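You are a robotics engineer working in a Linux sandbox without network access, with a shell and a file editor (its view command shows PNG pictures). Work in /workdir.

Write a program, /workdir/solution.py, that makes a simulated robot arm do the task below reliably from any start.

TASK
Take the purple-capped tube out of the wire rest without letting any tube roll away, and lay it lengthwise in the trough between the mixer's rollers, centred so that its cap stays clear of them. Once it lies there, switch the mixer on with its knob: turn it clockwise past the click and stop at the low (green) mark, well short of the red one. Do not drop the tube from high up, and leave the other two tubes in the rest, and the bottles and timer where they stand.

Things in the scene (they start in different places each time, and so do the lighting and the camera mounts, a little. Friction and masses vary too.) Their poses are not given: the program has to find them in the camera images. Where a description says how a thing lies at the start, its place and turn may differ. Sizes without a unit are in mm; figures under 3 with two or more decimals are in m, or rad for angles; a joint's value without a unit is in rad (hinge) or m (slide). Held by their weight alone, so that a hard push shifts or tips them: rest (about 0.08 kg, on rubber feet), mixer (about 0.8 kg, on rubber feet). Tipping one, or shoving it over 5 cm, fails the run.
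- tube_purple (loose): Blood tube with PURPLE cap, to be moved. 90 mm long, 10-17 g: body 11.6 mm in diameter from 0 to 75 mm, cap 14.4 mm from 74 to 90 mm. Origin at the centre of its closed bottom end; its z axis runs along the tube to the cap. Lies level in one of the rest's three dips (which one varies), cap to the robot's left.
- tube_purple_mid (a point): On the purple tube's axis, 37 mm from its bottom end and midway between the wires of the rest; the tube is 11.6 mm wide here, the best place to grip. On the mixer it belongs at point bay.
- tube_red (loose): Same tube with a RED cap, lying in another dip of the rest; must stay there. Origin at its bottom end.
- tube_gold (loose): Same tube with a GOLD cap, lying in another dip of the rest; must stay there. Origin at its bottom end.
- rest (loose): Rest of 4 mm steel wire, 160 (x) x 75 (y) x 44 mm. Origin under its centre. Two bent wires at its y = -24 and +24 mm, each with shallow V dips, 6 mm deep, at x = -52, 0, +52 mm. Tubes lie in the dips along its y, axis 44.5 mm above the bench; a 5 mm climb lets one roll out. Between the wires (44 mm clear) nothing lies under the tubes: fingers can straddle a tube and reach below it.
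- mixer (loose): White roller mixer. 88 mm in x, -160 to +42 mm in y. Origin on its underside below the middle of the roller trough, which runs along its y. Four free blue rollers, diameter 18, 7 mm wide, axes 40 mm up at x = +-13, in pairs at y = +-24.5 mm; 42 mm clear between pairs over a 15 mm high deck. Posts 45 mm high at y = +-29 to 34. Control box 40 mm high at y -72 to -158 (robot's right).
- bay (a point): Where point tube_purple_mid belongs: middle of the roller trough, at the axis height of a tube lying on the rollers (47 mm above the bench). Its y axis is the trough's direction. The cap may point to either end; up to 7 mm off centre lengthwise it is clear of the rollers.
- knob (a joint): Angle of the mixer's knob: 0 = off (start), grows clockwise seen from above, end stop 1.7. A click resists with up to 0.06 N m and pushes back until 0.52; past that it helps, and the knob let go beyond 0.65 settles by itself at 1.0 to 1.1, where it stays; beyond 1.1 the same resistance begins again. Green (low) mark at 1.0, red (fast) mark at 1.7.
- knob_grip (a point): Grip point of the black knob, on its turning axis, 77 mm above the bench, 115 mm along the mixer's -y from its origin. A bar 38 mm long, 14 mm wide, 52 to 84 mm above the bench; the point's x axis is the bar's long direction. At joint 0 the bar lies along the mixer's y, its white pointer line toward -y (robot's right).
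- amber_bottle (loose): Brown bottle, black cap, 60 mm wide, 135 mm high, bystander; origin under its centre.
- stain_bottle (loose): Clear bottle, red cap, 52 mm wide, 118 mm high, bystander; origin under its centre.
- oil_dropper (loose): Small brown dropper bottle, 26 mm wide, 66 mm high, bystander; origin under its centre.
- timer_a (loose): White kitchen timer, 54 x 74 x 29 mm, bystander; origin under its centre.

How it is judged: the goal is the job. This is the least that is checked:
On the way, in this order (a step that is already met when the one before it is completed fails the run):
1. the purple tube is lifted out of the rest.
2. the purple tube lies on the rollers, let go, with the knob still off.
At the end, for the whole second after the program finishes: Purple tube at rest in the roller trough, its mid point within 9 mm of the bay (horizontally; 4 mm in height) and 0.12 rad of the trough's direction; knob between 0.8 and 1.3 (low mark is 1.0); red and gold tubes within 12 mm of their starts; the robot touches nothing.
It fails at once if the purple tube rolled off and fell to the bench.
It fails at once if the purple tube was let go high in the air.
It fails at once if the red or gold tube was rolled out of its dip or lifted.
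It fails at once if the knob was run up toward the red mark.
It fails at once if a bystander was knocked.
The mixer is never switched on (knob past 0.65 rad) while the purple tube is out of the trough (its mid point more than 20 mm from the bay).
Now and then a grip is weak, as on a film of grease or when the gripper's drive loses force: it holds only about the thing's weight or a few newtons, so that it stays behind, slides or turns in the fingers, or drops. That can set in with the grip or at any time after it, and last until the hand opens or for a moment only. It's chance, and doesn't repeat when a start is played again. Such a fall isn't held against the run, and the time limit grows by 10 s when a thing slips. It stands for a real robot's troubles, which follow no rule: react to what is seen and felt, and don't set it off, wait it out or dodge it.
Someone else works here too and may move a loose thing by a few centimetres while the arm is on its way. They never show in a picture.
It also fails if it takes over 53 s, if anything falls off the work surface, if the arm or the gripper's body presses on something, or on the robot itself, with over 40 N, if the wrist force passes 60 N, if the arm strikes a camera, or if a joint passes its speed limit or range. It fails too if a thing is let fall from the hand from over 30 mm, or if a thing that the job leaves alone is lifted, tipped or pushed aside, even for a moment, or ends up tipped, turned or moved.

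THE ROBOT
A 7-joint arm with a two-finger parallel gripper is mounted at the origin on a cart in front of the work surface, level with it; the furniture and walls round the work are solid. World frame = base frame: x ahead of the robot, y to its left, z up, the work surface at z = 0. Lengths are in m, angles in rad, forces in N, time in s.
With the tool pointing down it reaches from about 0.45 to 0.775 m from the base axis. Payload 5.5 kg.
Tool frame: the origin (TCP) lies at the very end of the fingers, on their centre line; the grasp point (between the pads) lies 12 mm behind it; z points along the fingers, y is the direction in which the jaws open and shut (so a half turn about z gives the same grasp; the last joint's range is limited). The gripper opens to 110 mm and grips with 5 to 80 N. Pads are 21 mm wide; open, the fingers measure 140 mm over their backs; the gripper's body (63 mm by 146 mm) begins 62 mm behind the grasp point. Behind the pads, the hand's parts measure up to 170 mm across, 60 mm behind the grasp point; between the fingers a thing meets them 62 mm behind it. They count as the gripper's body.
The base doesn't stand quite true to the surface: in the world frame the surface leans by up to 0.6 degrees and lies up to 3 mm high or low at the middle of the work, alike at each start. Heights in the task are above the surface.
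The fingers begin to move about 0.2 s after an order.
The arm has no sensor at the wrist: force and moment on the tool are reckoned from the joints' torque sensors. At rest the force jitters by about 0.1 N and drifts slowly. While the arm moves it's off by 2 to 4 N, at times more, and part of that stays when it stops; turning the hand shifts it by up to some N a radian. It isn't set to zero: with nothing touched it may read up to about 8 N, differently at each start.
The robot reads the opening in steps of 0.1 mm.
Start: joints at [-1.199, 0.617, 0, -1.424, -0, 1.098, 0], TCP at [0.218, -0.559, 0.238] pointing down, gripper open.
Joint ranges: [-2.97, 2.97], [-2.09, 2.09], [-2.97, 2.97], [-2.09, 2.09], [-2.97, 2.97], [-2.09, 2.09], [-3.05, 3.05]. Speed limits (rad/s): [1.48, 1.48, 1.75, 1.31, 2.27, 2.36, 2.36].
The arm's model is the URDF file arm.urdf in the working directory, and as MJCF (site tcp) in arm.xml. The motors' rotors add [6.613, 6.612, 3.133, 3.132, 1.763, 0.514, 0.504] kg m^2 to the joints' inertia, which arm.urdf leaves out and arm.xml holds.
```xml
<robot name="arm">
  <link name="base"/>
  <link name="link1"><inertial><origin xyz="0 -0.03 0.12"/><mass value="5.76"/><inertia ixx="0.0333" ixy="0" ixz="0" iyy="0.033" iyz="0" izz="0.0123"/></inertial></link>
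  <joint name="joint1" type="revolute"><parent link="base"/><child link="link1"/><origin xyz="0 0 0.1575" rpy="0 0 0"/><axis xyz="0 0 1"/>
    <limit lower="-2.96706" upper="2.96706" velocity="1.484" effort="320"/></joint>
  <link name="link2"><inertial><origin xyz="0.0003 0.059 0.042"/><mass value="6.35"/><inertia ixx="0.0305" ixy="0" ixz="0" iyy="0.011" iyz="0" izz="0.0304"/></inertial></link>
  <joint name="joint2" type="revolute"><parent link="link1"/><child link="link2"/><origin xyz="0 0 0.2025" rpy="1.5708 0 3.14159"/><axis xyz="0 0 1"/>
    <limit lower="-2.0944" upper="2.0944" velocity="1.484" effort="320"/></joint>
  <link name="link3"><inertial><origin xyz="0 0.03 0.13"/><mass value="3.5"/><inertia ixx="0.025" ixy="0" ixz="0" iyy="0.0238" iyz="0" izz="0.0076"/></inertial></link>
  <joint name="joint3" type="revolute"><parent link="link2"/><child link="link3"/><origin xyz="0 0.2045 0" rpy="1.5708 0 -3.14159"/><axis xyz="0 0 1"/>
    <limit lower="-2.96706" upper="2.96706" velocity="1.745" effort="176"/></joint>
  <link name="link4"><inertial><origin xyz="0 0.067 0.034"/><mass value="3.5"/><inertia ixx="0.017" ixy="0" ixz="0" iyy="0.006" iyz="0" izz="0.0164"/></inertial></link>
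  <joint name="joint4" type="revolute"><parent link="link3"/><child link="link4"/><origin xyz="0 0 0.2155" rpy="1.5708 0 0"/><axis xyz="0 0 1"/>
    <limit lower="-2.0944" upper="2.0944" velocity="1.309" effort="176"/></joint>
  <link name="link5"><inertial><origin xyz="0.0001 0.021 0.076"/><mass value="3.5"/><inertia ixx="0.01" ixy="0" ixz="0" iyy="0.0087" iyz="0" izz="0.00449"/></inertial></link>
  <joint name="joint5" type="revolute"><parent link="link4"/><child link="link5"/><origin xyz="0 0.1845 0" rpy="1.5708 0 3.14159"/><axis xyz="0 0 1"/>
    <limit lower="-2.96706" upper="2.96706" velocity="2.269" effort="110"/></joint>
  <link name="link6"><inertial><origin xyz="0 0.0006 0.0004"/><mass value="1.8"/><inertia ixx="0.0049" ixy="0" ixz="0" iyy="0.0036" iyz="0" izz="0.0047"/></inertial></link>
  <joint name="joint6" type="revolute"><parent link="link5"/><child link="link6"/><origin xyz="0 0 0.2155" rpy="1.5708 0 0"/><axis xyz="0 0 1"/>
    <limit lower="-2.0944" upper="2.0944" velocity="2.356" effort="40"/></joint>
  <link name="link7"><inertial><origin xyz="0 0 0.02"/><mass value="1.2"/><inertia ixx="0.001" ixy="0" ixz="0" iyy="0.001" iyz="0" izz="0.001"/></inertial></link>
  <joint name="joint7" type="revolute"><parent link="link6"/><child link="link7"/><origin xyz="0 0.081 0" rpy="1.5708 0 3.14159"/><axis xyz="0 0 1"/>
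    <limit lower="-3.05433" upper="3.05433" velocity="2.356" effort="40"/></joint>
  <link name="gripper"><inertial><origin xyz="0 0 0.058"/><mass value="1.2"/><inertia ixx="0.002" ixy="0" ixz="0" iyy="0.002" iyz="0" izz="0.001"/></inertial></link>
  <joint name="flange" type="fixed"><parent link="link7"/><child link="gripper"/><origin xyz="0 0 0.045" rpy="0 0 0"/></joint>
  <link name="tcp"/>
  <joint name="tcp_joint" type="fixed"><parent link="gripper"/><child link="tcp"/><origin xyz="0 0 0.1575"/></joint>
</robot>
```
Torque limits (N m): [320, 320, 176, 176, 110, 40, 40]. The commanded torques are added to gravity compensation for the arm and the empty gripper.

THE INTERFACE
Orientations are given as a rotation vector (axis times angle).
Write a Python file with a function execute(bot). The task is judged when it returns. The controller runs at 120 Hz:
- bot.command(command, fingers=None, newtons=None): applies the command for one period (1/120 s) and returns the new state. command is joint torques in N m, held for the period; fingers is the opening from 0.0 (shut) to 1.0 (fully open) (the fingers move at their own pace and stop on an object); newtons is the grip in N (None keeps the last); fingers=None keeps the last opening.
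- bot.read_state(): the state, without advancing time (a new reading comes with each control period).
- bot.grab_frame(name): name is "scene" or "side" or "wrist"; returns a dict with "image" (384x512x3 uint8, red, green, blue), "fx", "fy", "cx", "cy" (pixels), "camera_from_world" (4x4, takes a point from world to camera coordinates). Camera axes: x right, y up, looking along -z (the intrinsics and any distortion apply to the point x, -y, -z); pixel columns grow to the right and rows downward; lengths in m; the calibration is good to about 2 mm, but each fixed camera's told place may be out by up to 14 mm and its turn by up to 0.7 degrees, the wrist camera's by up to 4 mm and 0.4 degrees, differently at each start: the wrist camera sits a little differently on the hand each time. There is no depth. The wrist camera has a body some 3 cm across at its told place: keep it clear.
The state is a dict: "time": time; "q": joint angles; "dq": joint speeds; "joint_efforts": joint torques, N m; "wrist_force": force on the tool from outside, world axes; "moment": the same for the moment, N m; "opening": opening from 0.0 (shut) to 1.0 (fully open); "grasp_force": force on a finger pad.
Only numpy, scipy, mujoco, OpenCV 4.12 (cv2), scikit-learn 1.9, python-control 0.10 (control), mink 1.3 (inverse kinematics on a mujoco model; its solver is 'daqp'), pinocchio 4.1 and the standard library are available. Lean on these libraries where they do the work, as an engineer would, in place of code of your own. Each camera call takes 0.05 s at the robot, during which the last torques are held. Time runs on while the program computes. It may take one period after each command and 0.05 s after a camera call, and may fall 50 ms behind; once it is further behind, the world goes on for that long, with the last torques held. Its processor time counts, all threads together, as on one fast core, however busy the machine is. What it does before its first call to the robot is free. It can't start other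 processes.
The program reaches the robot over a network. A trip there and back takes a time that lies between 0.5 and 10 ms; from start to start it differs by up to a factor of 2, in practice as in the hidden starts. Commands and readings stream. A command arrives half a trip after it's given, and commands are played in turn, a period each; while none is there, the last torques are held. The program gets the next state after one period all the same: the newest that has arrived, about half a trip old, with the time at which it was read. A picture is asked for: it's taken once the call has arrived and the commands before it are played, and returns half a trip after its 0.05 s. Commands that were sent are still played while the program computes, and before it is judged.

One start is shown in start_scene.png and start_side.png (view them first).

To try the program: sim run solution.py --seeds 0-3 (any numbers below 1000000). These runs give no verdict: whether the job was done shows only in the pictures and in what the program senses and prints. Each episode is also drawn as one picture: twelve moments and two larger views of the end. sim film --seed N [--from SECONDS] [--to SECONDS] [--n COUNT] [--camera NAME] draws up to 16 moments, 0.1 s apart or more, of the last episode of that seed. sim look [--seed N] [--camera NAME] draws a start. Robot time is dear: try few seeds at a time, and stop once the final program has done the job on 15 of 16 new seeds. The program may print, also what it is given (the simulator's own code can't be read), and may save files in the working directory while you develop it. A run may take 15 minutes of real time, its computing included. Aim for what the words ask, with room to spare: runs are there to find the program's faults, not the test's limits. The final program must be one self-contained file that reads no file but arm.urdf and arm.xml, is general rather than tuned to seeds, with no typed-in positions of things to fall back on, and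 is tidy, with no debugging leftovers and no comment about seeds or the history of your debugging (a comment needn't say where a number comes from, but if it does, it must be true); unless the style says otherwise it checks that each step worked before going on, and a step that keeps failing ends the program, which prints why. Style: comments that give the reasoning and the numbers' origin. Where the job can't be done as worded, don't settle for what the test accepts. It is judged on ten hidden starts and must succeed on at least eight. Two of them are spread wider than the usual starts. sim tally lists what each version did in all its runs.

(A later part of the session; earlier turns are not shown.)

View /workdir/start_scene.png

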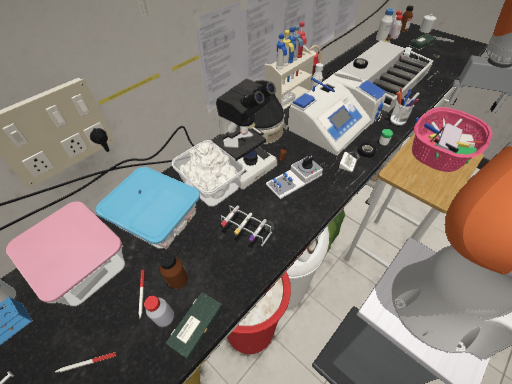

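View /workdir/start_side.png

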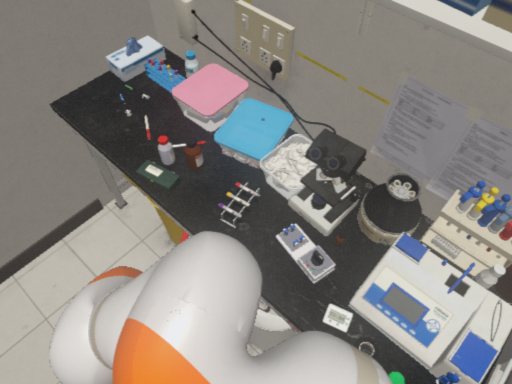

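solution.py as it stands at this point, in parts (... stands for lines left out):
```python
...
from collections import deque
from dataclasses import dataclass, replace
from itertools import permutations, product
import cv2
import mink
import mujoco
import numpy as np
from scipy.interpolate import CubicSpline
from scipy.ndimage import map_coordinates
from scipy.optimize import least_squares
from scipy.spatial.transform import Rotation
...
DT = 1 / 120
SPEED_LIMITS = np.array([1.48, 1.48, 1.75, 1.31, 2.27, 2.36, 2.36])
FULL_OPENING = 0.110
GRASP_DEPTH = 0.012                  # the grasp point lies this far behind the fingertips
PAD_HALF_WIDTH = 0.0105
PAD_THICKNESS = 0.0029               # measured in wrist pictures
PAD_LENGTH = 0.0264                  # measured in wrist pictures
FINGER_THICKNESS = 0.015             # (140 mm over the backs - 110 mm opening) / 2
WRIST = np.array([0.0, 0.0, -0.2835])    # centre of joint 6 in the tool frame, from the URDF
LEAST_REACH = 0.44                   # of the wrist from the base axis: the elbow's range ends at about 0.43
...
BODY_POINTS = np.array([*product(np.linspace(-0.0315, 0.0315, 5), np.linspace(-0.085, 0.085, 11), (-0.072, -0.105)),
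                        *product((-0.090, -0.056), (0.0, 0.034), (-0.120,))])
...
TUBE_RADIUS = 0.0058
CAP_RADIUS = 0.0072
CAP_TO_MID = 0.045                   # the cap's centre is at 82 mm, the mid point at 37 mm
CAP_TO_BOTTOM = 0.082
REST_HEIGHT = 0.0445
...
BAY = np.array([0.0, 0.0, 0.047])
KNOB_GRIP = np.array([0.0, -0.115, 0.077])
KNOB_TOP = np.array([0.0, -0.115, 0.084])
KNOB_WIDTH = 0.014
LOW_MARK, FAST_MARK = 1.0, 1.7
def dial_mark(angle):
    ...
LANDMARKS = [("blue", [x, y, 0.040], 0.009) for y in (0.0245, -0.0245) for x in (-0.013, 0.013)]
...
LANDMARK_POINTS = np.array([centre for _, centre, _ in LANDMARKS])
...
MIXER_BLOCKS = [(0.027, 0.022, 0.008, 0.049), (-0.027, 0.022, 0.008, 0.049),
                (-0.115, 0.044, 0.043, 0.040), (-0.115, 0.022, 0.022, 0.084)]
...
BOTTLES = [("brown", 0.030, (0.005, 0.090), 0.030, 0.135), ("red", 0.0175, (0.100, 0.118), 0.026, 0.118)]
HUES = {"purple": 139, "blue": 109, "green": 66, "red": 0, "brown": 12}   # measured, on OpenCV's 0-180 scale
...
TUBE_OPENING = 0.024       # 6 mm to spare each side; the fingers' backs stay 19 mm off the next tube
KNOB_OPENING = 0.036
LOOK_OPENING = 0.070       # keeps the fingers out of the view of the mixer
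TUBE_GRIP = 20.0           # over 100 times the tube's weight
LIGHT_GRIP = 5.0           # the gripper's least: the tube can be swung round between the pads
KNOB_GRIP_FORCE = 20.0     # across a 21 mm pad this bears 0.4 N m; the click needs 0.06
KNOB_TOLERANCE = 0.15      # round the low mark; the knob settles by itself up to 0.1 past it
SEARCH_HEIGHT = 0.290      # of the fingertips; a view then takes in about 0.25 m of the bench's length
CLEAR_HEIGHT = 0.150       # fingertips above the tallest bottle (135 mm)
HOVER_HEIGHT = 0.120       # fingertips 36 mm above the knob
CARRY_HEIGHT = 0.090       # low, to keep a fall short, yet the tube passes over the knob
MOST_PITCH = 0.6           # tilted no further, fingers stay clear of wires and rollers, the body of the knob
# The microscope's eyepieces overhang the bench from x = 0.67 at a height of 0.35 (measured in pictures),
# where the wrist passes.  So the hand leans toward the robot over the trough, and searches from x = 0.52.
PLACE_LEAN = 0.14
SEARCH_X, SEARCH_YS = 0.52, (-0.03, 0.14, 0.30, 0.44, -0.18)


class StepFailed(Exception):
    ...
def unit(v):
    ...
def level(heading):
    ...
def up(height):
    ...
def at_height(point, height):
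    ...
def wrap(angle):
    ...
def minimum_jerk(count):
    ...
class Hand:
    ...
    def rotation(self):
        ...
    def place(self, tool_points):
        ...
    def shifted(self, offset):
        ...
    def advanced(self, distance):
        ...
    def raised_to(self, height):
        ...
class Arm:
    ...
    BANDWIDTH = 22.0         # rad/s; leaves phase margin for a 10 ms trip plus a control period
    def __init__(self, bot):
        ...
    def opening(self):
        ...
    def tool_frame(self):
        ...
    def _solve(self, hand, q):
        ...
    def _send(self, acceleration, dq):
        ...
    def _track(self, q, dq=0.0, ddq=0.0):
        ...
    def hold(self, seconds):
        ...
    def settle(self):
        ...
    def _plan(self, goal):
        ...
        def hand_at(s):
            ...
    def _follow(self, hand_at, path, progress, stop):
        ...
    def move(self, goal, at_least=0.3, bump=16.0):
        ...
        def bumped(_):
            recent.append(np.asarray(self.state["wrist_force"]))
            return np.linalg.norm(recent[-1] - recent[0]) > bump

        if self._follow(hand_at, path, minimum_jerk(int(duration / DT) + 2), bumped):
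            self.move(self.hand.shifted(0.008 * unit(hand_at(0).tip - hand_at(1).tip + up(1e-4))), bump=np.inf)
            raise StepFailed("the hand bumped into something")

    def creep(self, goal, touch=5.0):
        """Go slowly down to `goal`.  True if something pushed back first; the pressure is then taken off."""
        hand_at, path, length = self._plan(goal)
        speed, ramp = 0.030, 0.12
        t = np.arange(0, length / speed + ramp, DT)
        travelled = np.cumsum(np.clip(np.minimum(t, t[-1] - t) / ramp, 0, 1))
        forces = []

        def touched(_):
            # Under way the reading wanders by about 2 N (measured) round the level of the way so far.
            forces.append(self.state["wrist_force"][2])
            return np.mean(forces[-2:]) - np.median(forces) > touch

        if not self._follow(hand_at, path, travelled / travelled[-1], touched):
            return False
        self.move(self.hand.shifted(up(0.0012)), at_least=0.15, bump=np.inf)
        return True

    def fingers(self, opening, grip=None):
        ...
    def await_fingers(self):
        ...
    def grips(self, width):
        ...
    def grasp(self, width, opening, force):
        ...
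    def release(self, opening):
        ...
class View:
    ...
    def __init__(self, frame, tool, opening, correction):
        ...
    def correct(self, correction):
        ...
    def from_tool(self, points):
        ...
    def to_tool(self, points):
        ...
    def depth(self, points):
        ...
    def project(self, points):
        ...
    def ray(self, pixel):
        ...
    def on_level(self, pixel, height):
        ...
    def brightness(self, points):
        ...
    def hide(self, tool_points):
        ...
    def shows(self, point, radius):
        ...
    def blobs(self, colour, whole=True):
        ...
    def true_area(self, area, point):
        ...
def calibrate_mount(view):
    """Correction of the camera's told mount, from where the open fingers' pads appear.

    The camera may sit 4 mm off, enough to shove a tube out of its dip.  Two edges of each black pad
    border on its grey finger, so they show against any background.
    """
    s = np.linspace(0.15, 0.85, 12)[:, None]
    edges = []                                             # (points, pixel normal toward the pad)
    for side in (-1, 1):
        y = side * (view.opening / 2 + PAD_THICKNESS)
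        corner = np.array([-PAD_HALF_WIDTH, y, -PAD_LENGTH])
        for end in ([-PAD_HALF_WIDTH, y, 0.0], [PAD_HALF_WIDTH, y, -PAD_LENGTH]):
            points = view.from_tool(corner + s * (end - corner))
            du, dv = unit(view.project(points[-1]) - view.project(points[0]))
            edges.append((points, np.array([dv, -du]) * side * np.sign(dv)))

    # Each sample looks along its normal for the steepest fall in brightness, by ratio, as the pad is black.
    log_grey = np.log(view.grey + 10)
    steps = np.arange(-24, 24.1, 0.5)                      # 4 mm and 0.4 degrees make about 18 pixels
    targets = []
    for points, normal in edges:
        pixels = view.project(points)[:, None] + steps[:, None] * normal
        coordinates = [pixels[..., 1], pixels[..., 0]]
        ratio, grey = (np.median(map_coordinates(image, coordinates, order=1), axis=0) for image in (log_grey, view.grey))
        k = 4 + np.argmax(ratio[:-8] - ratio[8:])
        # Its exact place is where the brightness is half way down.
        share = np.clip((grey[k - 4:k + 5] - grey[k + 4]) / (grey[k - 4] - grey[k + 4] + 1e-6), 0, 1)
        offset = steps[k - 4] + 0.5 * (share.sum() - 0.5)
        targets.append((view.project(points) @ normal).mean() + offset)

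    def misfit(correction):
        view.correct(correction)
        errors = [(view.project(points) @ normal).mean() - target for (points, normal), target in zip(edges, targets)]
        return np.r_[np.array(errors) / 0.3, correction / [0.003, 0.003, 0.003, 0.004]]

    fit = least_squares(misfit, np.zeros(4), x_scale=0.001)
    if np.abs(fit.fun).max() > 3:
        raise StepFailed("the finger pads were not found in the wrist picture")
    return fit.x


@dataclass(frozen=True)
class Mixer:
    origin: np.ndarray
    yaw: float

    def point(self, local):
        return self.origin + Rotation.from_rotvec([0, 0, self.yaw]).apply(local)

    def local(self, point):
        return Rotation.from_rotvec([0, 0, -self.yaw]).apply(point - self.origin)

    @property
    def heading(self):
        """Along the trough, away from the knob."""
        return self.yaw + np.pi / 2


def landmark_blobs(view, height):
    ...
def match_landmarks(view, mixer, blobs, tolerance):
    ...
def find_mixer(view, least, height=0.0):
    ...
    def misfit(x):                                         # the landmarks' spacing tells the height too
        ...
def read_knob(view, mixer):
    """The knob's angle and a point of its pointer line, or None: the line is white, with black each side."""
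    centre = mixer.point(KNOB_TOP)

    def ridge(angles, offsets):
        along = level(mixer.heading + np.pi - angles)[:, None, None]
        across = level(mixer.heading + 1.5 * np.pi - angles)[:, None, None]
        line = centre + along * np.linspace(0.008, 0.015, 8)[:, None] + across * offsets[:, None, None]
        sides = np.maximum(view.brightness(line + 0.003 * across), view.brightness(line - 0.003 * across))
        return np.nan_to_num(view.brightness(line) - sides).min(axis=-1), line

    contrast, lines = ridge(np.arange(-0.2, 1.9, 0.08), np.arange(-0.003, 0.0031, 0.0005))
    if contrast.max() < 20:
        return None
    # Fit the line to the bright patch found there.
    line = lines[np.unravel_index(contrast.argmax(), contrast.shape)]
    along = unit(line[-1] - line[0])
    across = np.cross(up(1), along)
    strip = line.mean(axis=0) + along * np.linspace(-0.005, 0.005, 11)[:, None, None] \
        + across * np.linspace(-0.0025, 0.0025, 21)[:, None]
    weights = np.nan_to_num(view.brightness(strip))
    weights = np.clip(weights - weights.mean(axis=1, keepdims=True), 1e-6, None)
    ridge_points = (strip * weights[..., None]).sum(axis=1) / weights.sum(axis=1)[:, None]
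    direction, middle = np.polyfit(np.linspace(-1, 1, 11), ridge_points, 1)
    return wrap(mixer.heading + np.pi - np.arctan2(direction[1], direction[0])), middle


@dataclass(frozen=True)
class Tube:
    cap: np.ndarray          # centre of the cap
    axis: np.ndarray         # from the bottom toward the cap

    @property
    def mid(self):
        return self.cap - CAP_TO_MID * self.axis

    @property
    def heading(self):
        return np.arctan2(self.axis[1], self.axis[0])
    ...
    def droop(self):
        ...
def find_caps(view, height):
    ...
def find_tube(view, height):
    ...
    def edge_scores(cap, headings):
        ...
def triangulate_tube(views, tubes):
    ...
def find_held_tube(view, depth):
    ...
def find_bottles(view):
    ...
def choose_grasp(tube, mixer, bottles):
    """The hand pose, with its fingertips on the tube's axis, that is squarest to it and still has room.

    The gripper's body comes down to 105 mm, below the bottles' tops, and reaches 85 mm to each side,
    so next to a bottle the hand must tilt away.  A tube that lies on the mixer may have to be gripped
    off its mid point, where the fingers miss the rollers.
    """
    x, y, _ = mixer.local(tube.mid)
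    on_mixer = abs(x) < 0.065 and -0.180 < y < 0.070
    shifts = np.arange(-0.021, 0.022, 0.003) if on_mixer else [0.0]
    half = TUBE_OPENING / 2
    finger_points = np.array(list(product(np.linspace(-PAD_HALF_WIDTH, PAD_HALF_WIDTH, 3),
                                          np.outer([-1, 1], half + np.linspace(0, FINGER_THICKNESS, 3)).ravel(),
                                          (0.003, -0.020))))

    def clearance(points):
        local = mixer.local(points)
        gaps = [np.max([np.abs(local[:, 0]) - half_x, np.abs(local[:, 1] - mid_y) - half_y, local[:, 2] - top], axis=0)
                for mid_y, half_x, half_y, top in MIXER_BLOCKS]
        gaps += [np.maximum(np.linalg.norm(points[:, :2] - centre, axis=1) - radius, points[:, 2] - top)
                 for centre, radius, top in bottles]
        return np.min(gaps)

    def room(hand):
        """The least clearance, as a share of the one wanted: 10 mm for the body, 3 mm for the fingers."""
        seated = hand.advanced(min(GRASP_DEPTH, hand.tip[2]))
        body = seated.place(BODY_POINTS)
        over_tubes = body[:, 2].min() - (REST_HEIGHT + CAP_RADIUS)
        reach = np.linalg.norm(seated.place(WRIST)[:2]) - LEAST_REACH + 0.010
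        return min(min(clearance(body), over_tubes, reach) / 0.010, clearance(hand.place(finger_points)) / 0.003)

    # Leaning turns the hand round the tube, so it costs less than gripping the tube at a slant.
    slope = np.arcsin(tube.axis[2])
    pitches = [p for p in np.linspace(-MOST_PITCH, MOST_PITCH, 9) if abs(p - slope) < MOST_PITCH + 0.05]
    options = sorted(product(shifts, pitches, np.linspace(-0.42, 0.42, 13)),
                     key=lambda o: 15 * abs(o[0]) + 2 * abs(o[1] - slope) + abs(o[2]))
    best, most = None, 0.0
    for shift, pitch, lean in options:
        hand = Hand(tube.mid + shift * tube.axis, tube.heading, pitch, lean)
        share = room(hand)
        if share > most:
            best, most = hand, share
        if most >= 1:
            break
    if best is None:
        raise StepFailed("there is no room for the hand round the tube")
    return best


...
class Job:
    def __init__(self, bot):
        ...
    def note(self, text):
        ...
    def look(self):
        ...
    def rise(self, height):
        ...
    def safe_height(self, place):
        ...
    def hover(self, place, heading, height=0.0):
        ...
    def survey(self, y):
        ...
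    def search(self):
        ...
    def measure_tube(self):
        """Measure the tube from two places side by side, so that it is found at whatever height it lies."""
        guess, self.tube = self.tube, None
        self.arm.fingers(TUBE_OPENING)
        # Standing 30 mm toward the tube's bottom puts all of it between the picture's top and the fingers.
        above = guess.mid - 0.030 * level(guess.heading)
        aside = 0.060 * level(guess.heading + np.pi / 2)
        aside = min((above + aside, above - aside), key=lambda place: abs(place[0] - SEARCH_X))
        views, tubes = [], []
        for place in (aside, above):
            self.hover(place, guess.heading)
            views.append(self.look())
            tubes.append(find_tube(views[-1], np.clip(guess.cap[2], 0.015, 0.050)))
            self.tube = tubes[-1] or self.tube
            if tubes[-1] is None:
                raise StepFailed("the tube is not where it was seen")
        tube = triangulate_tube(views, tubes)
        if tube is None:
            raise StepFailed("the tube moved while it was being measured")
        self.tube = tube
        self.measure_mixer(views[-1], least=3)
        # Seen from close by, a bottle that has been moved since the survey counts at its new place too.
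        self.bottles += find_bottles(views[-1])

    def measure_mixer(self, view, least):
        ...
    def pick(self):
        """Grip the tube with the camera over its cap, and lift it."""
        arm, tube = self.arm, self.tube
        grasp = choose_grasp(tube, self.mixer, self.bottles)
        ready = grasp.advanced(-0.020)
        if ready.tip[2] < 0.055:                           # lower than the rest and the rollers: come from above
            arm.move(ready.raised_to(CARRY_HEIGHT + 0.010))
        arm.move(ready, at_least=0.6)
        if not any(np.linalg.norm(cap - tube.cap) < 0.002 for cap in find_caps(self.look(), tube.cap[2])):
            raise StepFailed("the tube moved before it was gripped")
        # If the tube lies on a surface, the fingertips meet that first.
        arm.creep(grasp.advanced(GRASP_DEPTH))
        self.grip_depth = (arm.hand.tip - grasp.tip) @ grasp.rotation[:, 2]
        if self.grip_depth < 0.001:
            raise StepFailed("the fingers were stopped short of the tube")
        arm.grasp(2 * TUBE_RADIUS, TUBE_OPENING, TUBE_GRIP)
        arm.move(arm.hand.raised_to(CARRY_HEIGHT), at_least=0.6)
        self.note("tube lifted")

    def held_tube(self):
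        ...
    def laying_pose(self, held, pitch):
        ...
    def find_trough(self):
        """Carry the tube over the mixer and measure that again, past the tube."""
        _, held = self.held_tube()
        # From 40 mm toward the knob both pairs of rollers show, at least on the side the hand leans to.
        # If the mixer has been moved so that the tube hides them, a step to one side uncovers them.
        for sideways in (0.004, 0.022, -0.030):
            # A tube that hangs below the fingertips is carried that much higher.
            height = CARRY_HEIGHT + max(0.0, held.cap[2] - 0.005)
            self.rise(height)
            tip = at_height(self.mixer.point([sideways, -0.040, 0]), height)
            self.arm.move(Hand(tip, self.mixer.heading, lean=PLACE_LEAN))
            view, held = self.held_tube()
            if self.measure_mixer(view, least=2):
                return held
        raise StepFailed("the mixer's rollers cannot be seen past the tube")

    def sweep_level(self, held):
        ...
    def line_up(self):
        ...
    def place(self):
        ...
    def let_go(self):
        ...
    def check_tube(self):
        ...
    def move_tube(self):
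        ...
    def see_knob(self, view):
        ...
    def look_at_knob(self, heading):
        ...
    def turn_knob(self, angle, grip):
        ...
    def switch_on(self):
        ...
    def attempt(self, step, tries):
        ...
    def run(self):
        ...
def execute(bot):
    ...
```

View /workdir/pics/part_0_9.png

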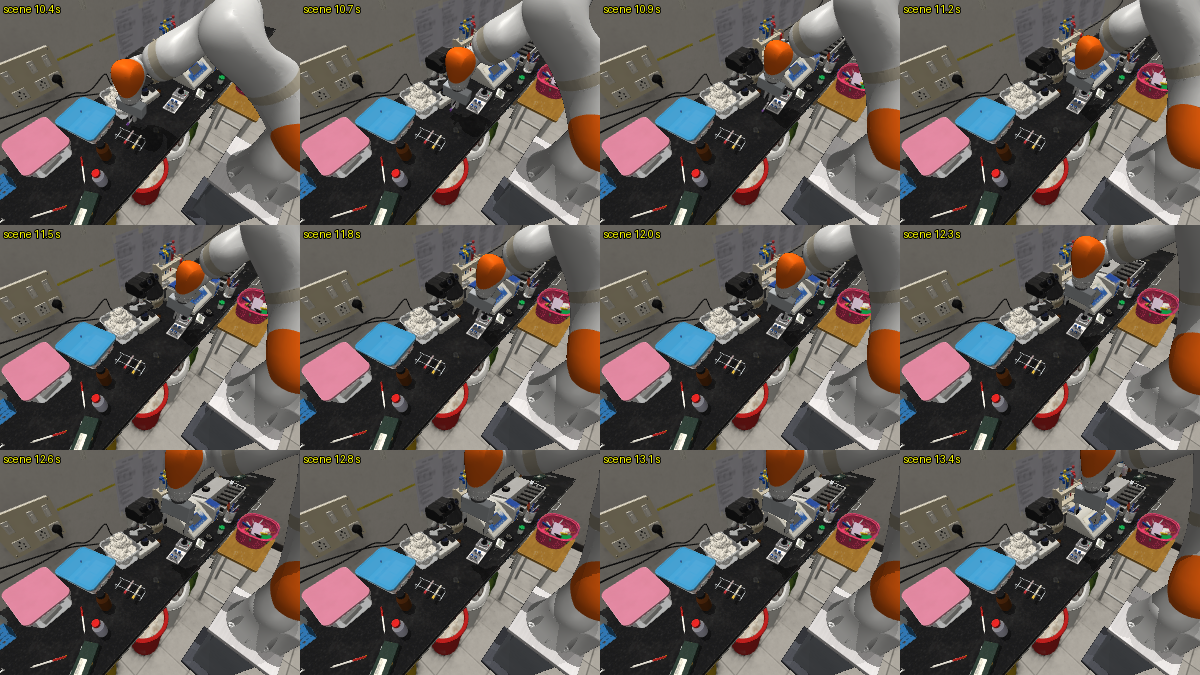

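```bash
cd /workdir; python - <<'E'
s=open('solution.py').read()
def rep(a,b):
    global s
    assert s.count(a)==1,(s.count(a),a)
    s=s.replace(a,b)
rep("def creep(self, goal, touch=5.0):","def creep(self, goal, speed=0.030, touch=5.0):")
rep("        speed, ramp = 0.030, 0.12\n","        ramp = 0.12\n")
rep("""    @property
    def heading(self):
        \"\"\"Along the trough""","""    def carries(self, point):
        \"\"\"Whether a point is over the mixer or within a finger's reach of it.\"\"\"
        x, y, _ = self.local(point)
        return abs(x) < 0.065 and -0.180 < y < 0.070

    @property
    def heading(self):
        \"\"\"Along the trough""")
rep("""    x, y, _ = mixer.local(tube.mid)
    on_mixer = abs(x) < 0.065 and -0.180 < y < 0.070
    shifts = np.arange(-0.021, 0.022, 0.003) if on_mixer else [0.0]
""","""    shifts = np.linspace(-0.021, 0.021, 15) if mixer.carries(tube.mid) else [0.0]
""")
rep("""        # If the tube lies on a surface, the fingertips meet that first.
        arm.creep(grasp.advanced(GRASP_DEPTH))
""","""        in_rest = abs(tube.mid[2] - REST_HEIGHT) < 0.007 and not self.mixer.carries(tube.mid)
        if in_rest:
            arm.creep(grasp.advanced(GRASP_DEPTH))
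        elif not arm.creep(grasp):                         # the fingertips may meet a hard surface: slower still
            arm.creep(grasp.advanced(GRASP_DEPTH), speed=0.008)
""")
rep("""        arm.move(arm.hand.raised_to(CARRY_HEIGHT), at_least=0.6)
        self.note("tube lifted")
""","""        low = in_rest and self.safe_height(tube.mid) < CLEAR_HEIGHT
        arm.move(arm.hand.raised_to(LIFT_HEIGHT if low else CARRY_HEIGHT), at_least=0.6)
        view, held = self.held_tube()
        self.note("tube lifted")
        if in_rest and view.from_tool(held.cap)[2] > LIFT_HEIGHT:
            # Leave along the tube's own lane until the cap is past the wire: should it fall, it misses the others.
            self.carry(arm.hand.shifted(-0.080 * level(tube.heading)))

    def carry(self, goal):
        \"\"\"Move at up to 0.3 m/s (1.875 times the mean speed), so that a tube that slips is not thrown far.\"\"\"
        self.arm.move(goal, at_least=max(0.6, 1.875 * np.linalg.norm(goal.tip - self.arm.hand.tip) / 0.3))
""")
rep("""            self.rise(height)
            tip = at_height(self.mixer.point([sideways, -0.040, 0]), height)
            self.arm.move(Hand(tip, self.mixer.heading, lean=PLACE_LEAN))
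""","""            self.rise(height - CARRY_HEIGHT + LIFT_HEIGHT)
            tip = at_height(self.mixer.point([sideways, -0.040, 0]), height)
            self.carry(Hand(tip, self.mixer.heading, lean=PLACE_LEAN))
""")
rep("""MOST_PITCH =""","""LIFT_HEIGHT = 0.066        # fingertips 14 mm above the tubes in the rest
MOST_PITCH =""")
rep("""        aside = min((above + aside, above - aside), key=lambda place: abs(place[0] - SEARCH_X))
        views, tubes = [], []
        for place in (aside, above):
            self.hover(place, guess.heading)
            views.append(self.look())
            tubes.append(find_tube(views[-1], np.clip(guess.cap[2], 0.015, 0.050)))
            self.tube = tubes[-1] or self.tube
            if tubes[-1] is None:
                raise StepFailed("the tube is not where it was seen")
        tube = triangulate_tube(views, tubes)
""","""        side, spare = sorted((above + aside, above - aside), key=lambda place: abs(place[0] - SEARCH_X))
        views, tubes = [], []
        for place in (side, above, spare):                 # from one of them something may hide the cap
            self.hover(place, guess.heading)
            view = self.look()
            tube = find_tube(view, np.clip(guess.cap[2], 0.015, 0.050))
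            if tube:
                self.tube, views, tubes = tube, views + [view], tubes + [tube]
            if len(tubes) == 2 or (place is above and not tubes):
                break
        if len(tubes) < 2:
            raise StepFailed("the tube is not where it was seen")
        tube = triangulate_tube(views, tubes)
""")
open('solution.py','w').write(s)
E
cat solution.py tail.py > dev.py; sim run dev.py --seeds 10-17 | grep -v drawn
```

```text
seed 10: ran (21.97 s)
  peaks (forces smoothed over 0.04 s; joint_speed as a share of its limit): {'wrist_N': 9.09, 'joint_speed': 0.7}
  printed:
    tag 23121264
       tube [0.523  0.1963 0.0453] [0.19  0.982 0.   ] mixer [ 0.5136 -0.0342 -0.0006] -0.215 cal [-3.4  1.4  2.5 -2.4]
       bottles []
       held [-45.1   0.  -13.8] droop -0.04 depth 12.0 F 20.0
      9.1 s  tube lifted
       pitch/lean 0.00 -0.00
       held [-44.9   0.  -13.5] droop -0.03 depth 12.0 F 20.0
       held [-44.7   0.  -12.5] droop -0.01 depth 12.0 F 20.0
       held [-44.9   0.  -13.3] droop -0.03 depth 12.0 F 20.0
     12.8 s  tube laid on the rollers
     14.1 s  tube -0.3 mm across and -0.3 mm along the trough, skew -0.004 rad
     19.3 s  knob at 1.04 rad
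     20.5 s  tube -0.3 mm across and -0.5 mm along the trough, skew -0.002 rad
     20.5 s  done
seed 11: ran (23.36 s)
  peaks (forces smoothed over 0.04 s; joint_speed as a share of its limit): {'wrist_N': 8.35, 'joint_speed': 0.7}
  printed:
    tag 23121306
       tube [0.6196 0.3159 0.0455] [0.397 0.918 0.   ] mixer [ 5.224e-01 -3.000e-04 -2.500e-03] 0.028 cal [0.4 2.2 1.8 0.2]
       bottles [[0.612, 0.412]]
       held [-44.8   0.  -12.5] droop -0.01 depth 12.0 F 20.0
      9.9 s  tube lifted
       pitch/lean 0.00 -0.00
       held [-44.8   0.  -12.5] droop -0.01 depth 12.0 F 20.0
       held [-44.6   0.  -11.6] droop 0.01 depth 12.0 F 20.0
       held [-44.8   0.  -12.7] droop -0.02 depth 12.0 F 20.0
     14.2 s  tube laid on the rollers
     15.5 s  tube +0.1 mm across and -0.5 mm along the trough, skew +0.005 rad
     20.7 s  knob at 1.03 rad
     21.9 s  tube +0.1 mm across and -0.4 mm along the trough, skew +0.008 rad
     21.9 s  done
seed 12: ran (22.35 s)
  peaks (forces smoothed over 0.04 s; joint_speed as a share of its limit): {'wrist_N': 7.78, 'joint_speed': 0.7}
  printed:
    tag 23121264
       tube [0.4402 0.2351 0.0461] [0.057 0.998 0.   ] mixer [ 0.5458  0.0163 -0.0019] 0.253 cal [-1.1 -0.9 -2.7 -0.1]
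       bottles [[0.571, 0.362]]
       held [-45.   0. -13.] droop -0.02 depth 12.0 F 20.0
      9.2 s  tube lifted
       pitch/lean 0.00 -0.00
       held [-45.    0.  -12.9] droop -0.02 depth 12.0 F 20.0
       held [-44.7   0.  -11.7] droop 0.01 depth 12.0 F 20.0
       held [-44.8   0.  -12. ] droop -0.00 depth 12.0 F 20.0
     13.1 s  tube laid on the rollers
     14.5 s  tube -0.3 mm across and +0.1 mm along the trough, skew -0.003 rad
     19.6 s  knob at 1.04 rad
     20.9 s  tube -0.3 mm across and +0.1 mm along the trough, skew -0.001 rad
     20.9 s  done
seed 13: ran (23.17 s)
  peaks (forces smoothed over 0.04 s; joint_speed as a share of its limit): {'wrist_N': 9.94, 'joint_speed': 0.7}; upsets: ['mixer was moved 32 mm at 5.7 s']
  printed:
    tag 23121263
       tube [0.5592 0.3167 0.0464] [0.122 0.993 0.   ] mixer [ 0.4972  0.0116 -0.003 ] 0.193 cal [ 1.2  0.2 -1.8  0.8]
       bottles [[0.611, 0.413]]
       held [-44.9   0.  -14. ] droop -0.04 depth 12.0 F 20.0
      9.9 s  tube lifted
       pitch/lean 0.00 -0.00
       held [-44.9   0.  -14.3] droop -0.05 depth 12.0 F 20.0
       held [-44.7   0.  -13.4] droop -0.03 depth 12.0 F 20.0
       held [-44.9   0.  -14. ] droop -0.04 depth 12.0 F 20.0
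     14.0 s  tube laid on the rollers
     15.3 s  tube -0.4 mm across and -0.6 mm along the trough, skew -0.002 rad
     20.5 s  knob at 1.04 rad
     21.7 s  tube -0.4 mm across and -0.4 mm along the trough, skew -0.002 rad
     21.7 s  done
seed 14: ran (23.97 s)
  peaks (forces smoothed over 0.04 s; joint_speed as a share of its limit): {'wrist_N': 5.13, 'joint_speed': 0.7}
  printed:
    tag 23159452
       tube [0.5929 0.2898 0.0452] [-0.411  0.912  0.   ] mixer [ 0.571  -0.1125 -0.0026] 0.086 cal [ 0.1  1.4 -0.2 -0.5]
       bottles [[0.611, 0.382]]
       held [-45.6   0.  -16.2] droop -0.09 depth 12.0 F 20.0
      9.9 s  tube lifted
       pitch/lean 0.00 -0.00
       held [-45.5   0.  -15.9] droop -0.09 depth 12.0 F 20.0
       held [-44.7   0.   -9.2] droop 0.06 depth 12.0 F 20.0
       held [-44.8   0.   -9.5] droop 0.05 depth 12.0 F 20.0
     14.7 s  tube laid on the rollers
     16.1 s  tube -0.4 mm across and -0.5 mm along the trough, skew -0.005 rad
     21.2 s  knob at 1.05 rad
     22.5 s  tube -0.4 mm across and -0.6 mm along the trough, skew -0.006 rad
     22.5 s  done
seed 15: ran (22.22 s)
  peaks (forces smoothed over 0.04 s; joint_speed as a share of its limit): {'wrist_N': 7.62, 'joint_speed': 0.7}
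  printed:
    tag 23161287
       tube [0.5162 0.2363 0.0452] [0.145 0.989 0.   ] mixer [ 0.5597  0.0028 -0.0011] -0.162 cal [-4.5 -0.1 -2.5 -2.5]
       bottles []
       held [-45.4   0.  -13.6] droop -0.04 depth 12.0 F 20.0
      9.2 s  tube lifted
       pitch/lean 0.00 -0.00
       held [-45.5   0.  -14.2] droop -0.05 depth 12.0 F 20.0
       held [-45.1   0.  -12. ] droop 0.00 depth 12.0 F 20.0
       held [-45.3   0.  -12.5] droop -0.01 depth 12.0 F 20.0
     13.0 s  tube laid on the rollers
     14.4 s  tube -0.1 mm across and -0.5 mm along the trough, skew -0.001 rad
     19.5 s  knob at 1.05 rad
     20.7 s  tube -0.2 mm across and -0.6 mm along the trough, skew -0.001 rad
     20.7 s  done
seed 16: ran (23.54 s)
  peaks (forces smoothed over 0.04 s; joint_speed as a share of its limit): {'wrist_N': 9.74, 'joint_speed': 0.7}; upsets: ['mixer was moved 20 mm at 5.8 s']
  printed:
    tag 23163398
       tube [0.5278 0.3758 0.0457] [0.309 0.951 0.   ] mixer [ 0.5007  0.0888 -0.0011] -0.202 cal [-1.5  2.2 -1.6  0.3]
       bottles [[0.585, 0.432], [0.523, 0.493]]
       held [-45.2   0.  -13.4] droop -0.03 depth 12.0 F 20.0
     10.2 s  tube lifted
       pitch/lean 0.00 -0.00
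       held [-45.6   0.  -15.5] droop -0.08 depth 12.0 F 20.0
       held [-44.3   0.  -10.2] droop 0.04 depth 12.0 F 20.0
       held [-44.7   0.  -11.6] droop 0.01 depth 12.0 F 20.0
     14.3 s  tube laid on the rollers
     15.7 s  tube -0.2 mm across and -0.2 mm along the trough, skew +0.002 rad
     20.9 s  knob at 1.05 rad
     22.0 s  tube -0.2 mm across and +0.0 mm along the trough, skew -0.001 rad
     22.0 s  done
seed 17: ran (24.01 s)
  peaks (forces smoothed over 0.04 s; joint_speed as a share of its limit): {'wrist_N': 9.27, 'joint_speed': 0.7}
  printed:
    tag 23163815
       tube [0.4803 0.3369 0.0453] [-0.359  0.933  0.   ] mixer [ 0.4704 -0.0713 -0.0013] 0.065 cal [-1.3 -1.9 -3.3  2.8]
       bottles [[0.612, 0.401]]
       held [-44.8   0.  -14.4] droop -0.05 depth 12.0 F 20.0
      9.9 s  tube lifted
       pitch/lean 0.00 -0.00
       held [-44.8   0.  -14.4] droop -0.05 depth 12.0 F 20.0
       held [-44.1   0.  -11.1] droop 0.02 depth 12.0 F 20.0
       held [-44.3   0.  -12. ] droop 0.00 depth 12.0 F 20.0
     14.8 s  tube laid on the rollers
     16.2 s  tube -0.3 mm across and +0.5 mm along the trough, skew -0.002 rad
     21.3 s  knob at 1.03 rad
     22.5 s  tube -0.2 mm across and +0.4 mm along the trough, skew +0.003 rad
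     22.5 s  done
8 run
```

```bash
cd /workdir; cat > hookD.py <<'E'
_cg=choose_grasp;N=[0]
def choose_grasp(t,m,b):
    N[0]+=1;h=_cg(t,m,b)
    return replace(h,pitch=0.92) if N[0]==2 else h
def HOOK(s,f,n):
    j=getattr(s,'job',None)
    if j:
        a=j.arm
        if N[0]==1 and a.opening_order==0 and (hasattr(s,'g') or a.state['grasp_force']>15):
            s.g=getattr(s,'g',s.st['time'])
            if 0.0<s.st['time']-s.g<0.7: return 0.115,n
        if a.opening_order==0 and a.grips(.014) and a.hand.tip[2]>.058 and a.hand.lean==0 and a.hand.pitch==0 and j.mixer.local(a.hand.tip)[1]<-.1 and a.state['grasp_force']>15 and not hasattr(s,'k'): s.k=s.st['time']
        if hasattr(s,'k') and 0.4<s.st['time']-s.k<1.6: return 0.36,n
    return f,n
E
cat solution.py tail.py hookD.py > devD.py; sim run devD.py --seeds 11
cat > hookE.py <<'E'
_lp=Job.laying_pose;N=[0]
_lg=Job.let_go
def lp(s,h,p):
    r=_lp(s,h,p)
    return r.shifted(-0.0065*level(s.mixer.heading)) if N[0]==0 else r
def lg(s): N[0]+=1;_lg(s)
Job.laying_pose=lp;Job.let_go=lg
def HOOK(s,f,n):
    l=getattr(s,'last',None)
    if l and l[0]=='tube lifted' and not hasattr(s,'t0'): s.t0=l[1]
    if hasattr(s,'t0') and 1.2<s.st['time']-s.t0<1.3: return 11.45/110,5
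    return f,n
E
cat solution.py tail.py hookE.py > devE.py; sim run devE.py --seeds 14
```

```text
seed 11: ran (39.41 s)
  peaks (forces smoothed over 0.04 s; joint_speed as a share of its limit): {'wrist_N': 3.81, 'joint_speed': 0.7}
  printed:
    tag 23248751
       tube [0.6196 0.3159 0.0455] [0.397 0.918 0.   ] mixer [ 5.224e-01 -3.000e-04 -2.500e-03] 0.028 cal [0.4 2.2 1.8 0.2]
       bottles [[0.612, 0.412]]
       held [-44.7   0.   20.4] droop 0.63 depth 12.0 F 0.0
      9.9 s  tube lifted
       pitch/lean 0.00 -0.00
     10.1 s  move_tube: the tube slipped out of the fingers
       tube [0.6196 0.3159 0.0455] [0.397 0.918 0.   ] mixer [ 5.224e-01 -3.000e-04 -2.500e-03] 0.028 cal [0.4 2.2 1.8 0.2]
       bottles [[0.612, 0.412]]
       held [-27.8   0.   22.5] droop 0.89 depth 12.0 F 20.0
     18.2 s  tube lifted
       pitch/lean 0.92 -0.00
       held [-27.9   0.   22.3] droop 0.89 depth 12.0 F 20.0
       held [-29.    0.   19.7] droop 0.83 depth 12.0 F 20.0
     21.5 s  the tube has turned in the fingers: levelling it on the rollers
     24.8 s  tube lowered to the rollers' height, no touch felt
     26.2 s  tube +0.1 mm across and +3.7 mm along the trough, skew +0.008 rad
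     31.0 s  switch_on: the knob stands at 0.06 rad
     36.7 s  knob at 1.04 rad
     37.9 s  tube +0.0 mm across and +3.6 mm along the trough, skew +0.009 rad
     37.9 s  done
seed 11 drawn, picture: /workdir/pics/film_30_11.png
1 run
seed 14: ran (33.96 s)
  peaks (forces smoothed over 0.04 s; joint_speed as a share of its limit): {'wrist_N': 7.18, 'joint_speed': 0.7}
  printed:
    tag 23306584
       tube [0.5929 0.2898 0.0452] [-0.411  0.912  0.   ] mixer [ 0.571  -0.1125 -0.0026] 0.086 cal [ 0.1  1.4 -0.2 -0.5]
       bottles [[0.611, 0.382]]
       held [-45.6   0.  -16.2] droop -0.09 depth 12.0 F 20.0
      9.9 s  tube lifted
       pitch/lean 0.00 -0.00
       held [-45.5   0.  -15.9] droop -0.09 depth 12.0 F 20.0
       held [-44.8   0.  -13.6] droop -0.04 depth 12.0 F 20.0
       held [-45.3   0.  -15.4] droop -0.08 depth 12.0 F 20.0
     14.8 s  tube laid on the rollers
     16.1 s  move_tube: tube -0.4 mm across and -7.4 mm along the trough, skew -0.006 rad
       tube [ 0.5677 -0.0734  0.0467] [-0.085  0.996  0.   ] mixer [ 0.5714 -0.111   0.0022] 0.097 cal [ 0.1  1.4 -0.2 -0.5]
       bottles [[0.611, 0.382]]
       held [-42.6   0.  -16.7] droop -0.11 depth 12.0 F 20.0
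     21.9 s  tube lifted
       pitch/lean 0.00 -0.00
       held [-42.7   0.  -16.8] droop -0.11 depth 12.0 F 20.0
       held [-41.9   0.  -14.4] droop -0.06 depth 12.0 F 20.0
       held [-41.8   0.  -13.9] droop -0.05 depth 12.0 F 20.0
     24.7 s  tube laid on the rollers
     26.1 s  tube -0.4 mm across and -0.3 mm along the trough, skew -0.004 rad
     31.2 s  knob at 1.04 rad
     32.5 s  tube -0.4 mm across and -0.4 mm along the trough, skew -0.006 rad
     32.5 s  done
seed 14 drawn, picture: /workdir/pics/film_31_14.png
1 run
```

```bash
cd /workdir; cat > stress.py <<'E'
import pickle,glob,numpy as np,collections
from solution import *
rng=np.random.default_rng(0)
T={'dark':lambda a:a*.55,'bright':lambda a:a*1.35,'haze':lambda a:a*.85+32,'warm':lambda a:a*[1.1,1,.88],'cool':lambda a:a*[.88,1,1.12],'noise':lambda a:a+rng.normal(0,5,a.shape)}
bad=collections.Counter();tot=collections.Counter();mx=collections.defaultdict(float);sc=[]
for fn in sorted(glob.glob('data/r_231*'))+['data/r_22152459.pkl','data/r_22577150.pkl','data/r_22577209.pkl']:
    F=pickle.load(open(fn,'rb'))[0]
    for i,f in enumerate(F):
        def go(im):
            v=View(dict(f,image=np.clip(im,0,255).astype(np.uint8)),f['tool'],f['st']['opening']*.11,np.zeros(4) if f['corr'] is None else f['corr']);o={}
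            if i==0:
                try:o['cal']=calibrate_mount(v)[:3]
                except StepFailed:pass
                return o
            held=abs(f['st']['opening']*110-11.2)<1
            if held:
                t=find_held_tube(v,.012)
                if t:o['held']=t.cap
            else:
                t=find_tube(v,.046)
                if t:o['tube']=t.mid
            m=find_mixer(v,2 if held else 3,-.001)
            if m:
                o['mixer']=m.point(BAY)[:2]
                k=read_knob(v,m)
                if k and f['tool'][2,3]<.125 and not held and m.local(f['tool'][:3,3])[1]<-.1:o['knob']=np.array([k[0]*.02])
            b=find_bottles(v)
            if b and f['tool'][2,3]>.2:o['bottle']=b[0][0]
            return o
        ref=go(f['image']*1.)
        for n,t in T.items():
            o=go(t(f['image']*1.))
            for k in ref:
                tot[n,k]+=1
                if k not in o: bad[n,k]+=1
                else: mx[n,k]=max(mx[n,k],np.linalg.norm(o[k]-ref[k]))
            for k in o:
                if k not in ref: print('extra',fn,i,n,k,o[k].round(3))
for k in sorted(tot): print(k,bad[k],'/',tot[k],'max dev mm %.1f'%(mx[k]*1000))
E
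python stress.py
```

```text
extra data/r_23121264.pkl 1 warm bottle [ 0.503 -0.008]
extra data/r_23121264.pkl 2 warm bottle [ 0.354 -0.015]
extra data/r_23161287.pkl 9 cool mixer [0.56  0.006]
extra data/r_23163398.pkl 1 warm bottle [0.351 0.046]
extra data/r_22152459.pkl 1 warm bottle [0.528 0.411]
extra data/r_22577209.pkl 8 cool mixer [ 0.526 -0.099]
('bright', 'bottle') 0 / 14 max dev mm 0.1
('bright', 'cal') 0 / 10 max dev mm 0.1
('bright', 'held') 0 / 37 max dev mm 0.3
('bright', 'knob') 1 / 27 max dev mm 0.4
('bright', 'mixer') 3 / 59 max dev mm 2.1
('bright', 'tube') 0 / 66 max dev mm 0.2
('cool', 'bottle') 0 / 14 max dev mm 0.9
('cool', 'cal') 0 / 10 max dev mm 0.0
('cool', 'held') 20 / 37 max dev mm 42.8
('cool', 'knob') 5 / 27 max dev mm 0.4
('cool', 'mixer') 12 / 59 max dev mm 0.9
('cool', 'tube') 40 / 66 max dev mm 1.4
('dark', 'bottle') 1 / 14 max dev mm 19.6
('dark', 'cal') 0 / 10 max dev mm 0.0
('dark', 'held') 0 / 37 max dev mm 0.2
('dark', 'knob') 0 / 27 max dev mm 0.3
('dark', 'mixer') 0 / 59 max dev mm 0.3
('dark', 'tube') 0 / 66 max dev mm 0.4
('haze', 'bottle') 0 / 14 max dev mm 0.7
('haze', 'cal') 0 / 10 max dev mm 0.0
('haze', 'held') 0 / 37 max dev mm 1.9
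('haze', 'knob') 0 / 27 max dev mm 0.3
('haze', 'mixer') 4 / 59 max dev mm 0.6
('haze', 'tube') 0 / 66 max dev mm 0.4
('noise', 'bottle') 0 / 14 max dev mm 1.4
('noise', 'cal') 0 / 10 max dev mm 0.0
('noise', 'held') 0 / 37 max dev mm 1.8
('noise', 'knob') 0 / 27 max dev mm 0.3
('noise', 'mixer') 4 / 59 max dev mm 0.8
('noise', 'tube') 0 / 66 max dev mm 3.4
('warm', 'bottle') 3 / 14 max dev mm 87.2
('warm', 'cal') 0 / 10 max dev mm 0.1
('warm', 'held') 37 / 37 max dev mm 0.0
('warm', 'knob') 0 / 27 max dev mm 0.4
('warm', 'mixer') 6 / 59 max dev mm 2.6
('warm', 'tube') 66 / 66 max dev mm 0.0
```

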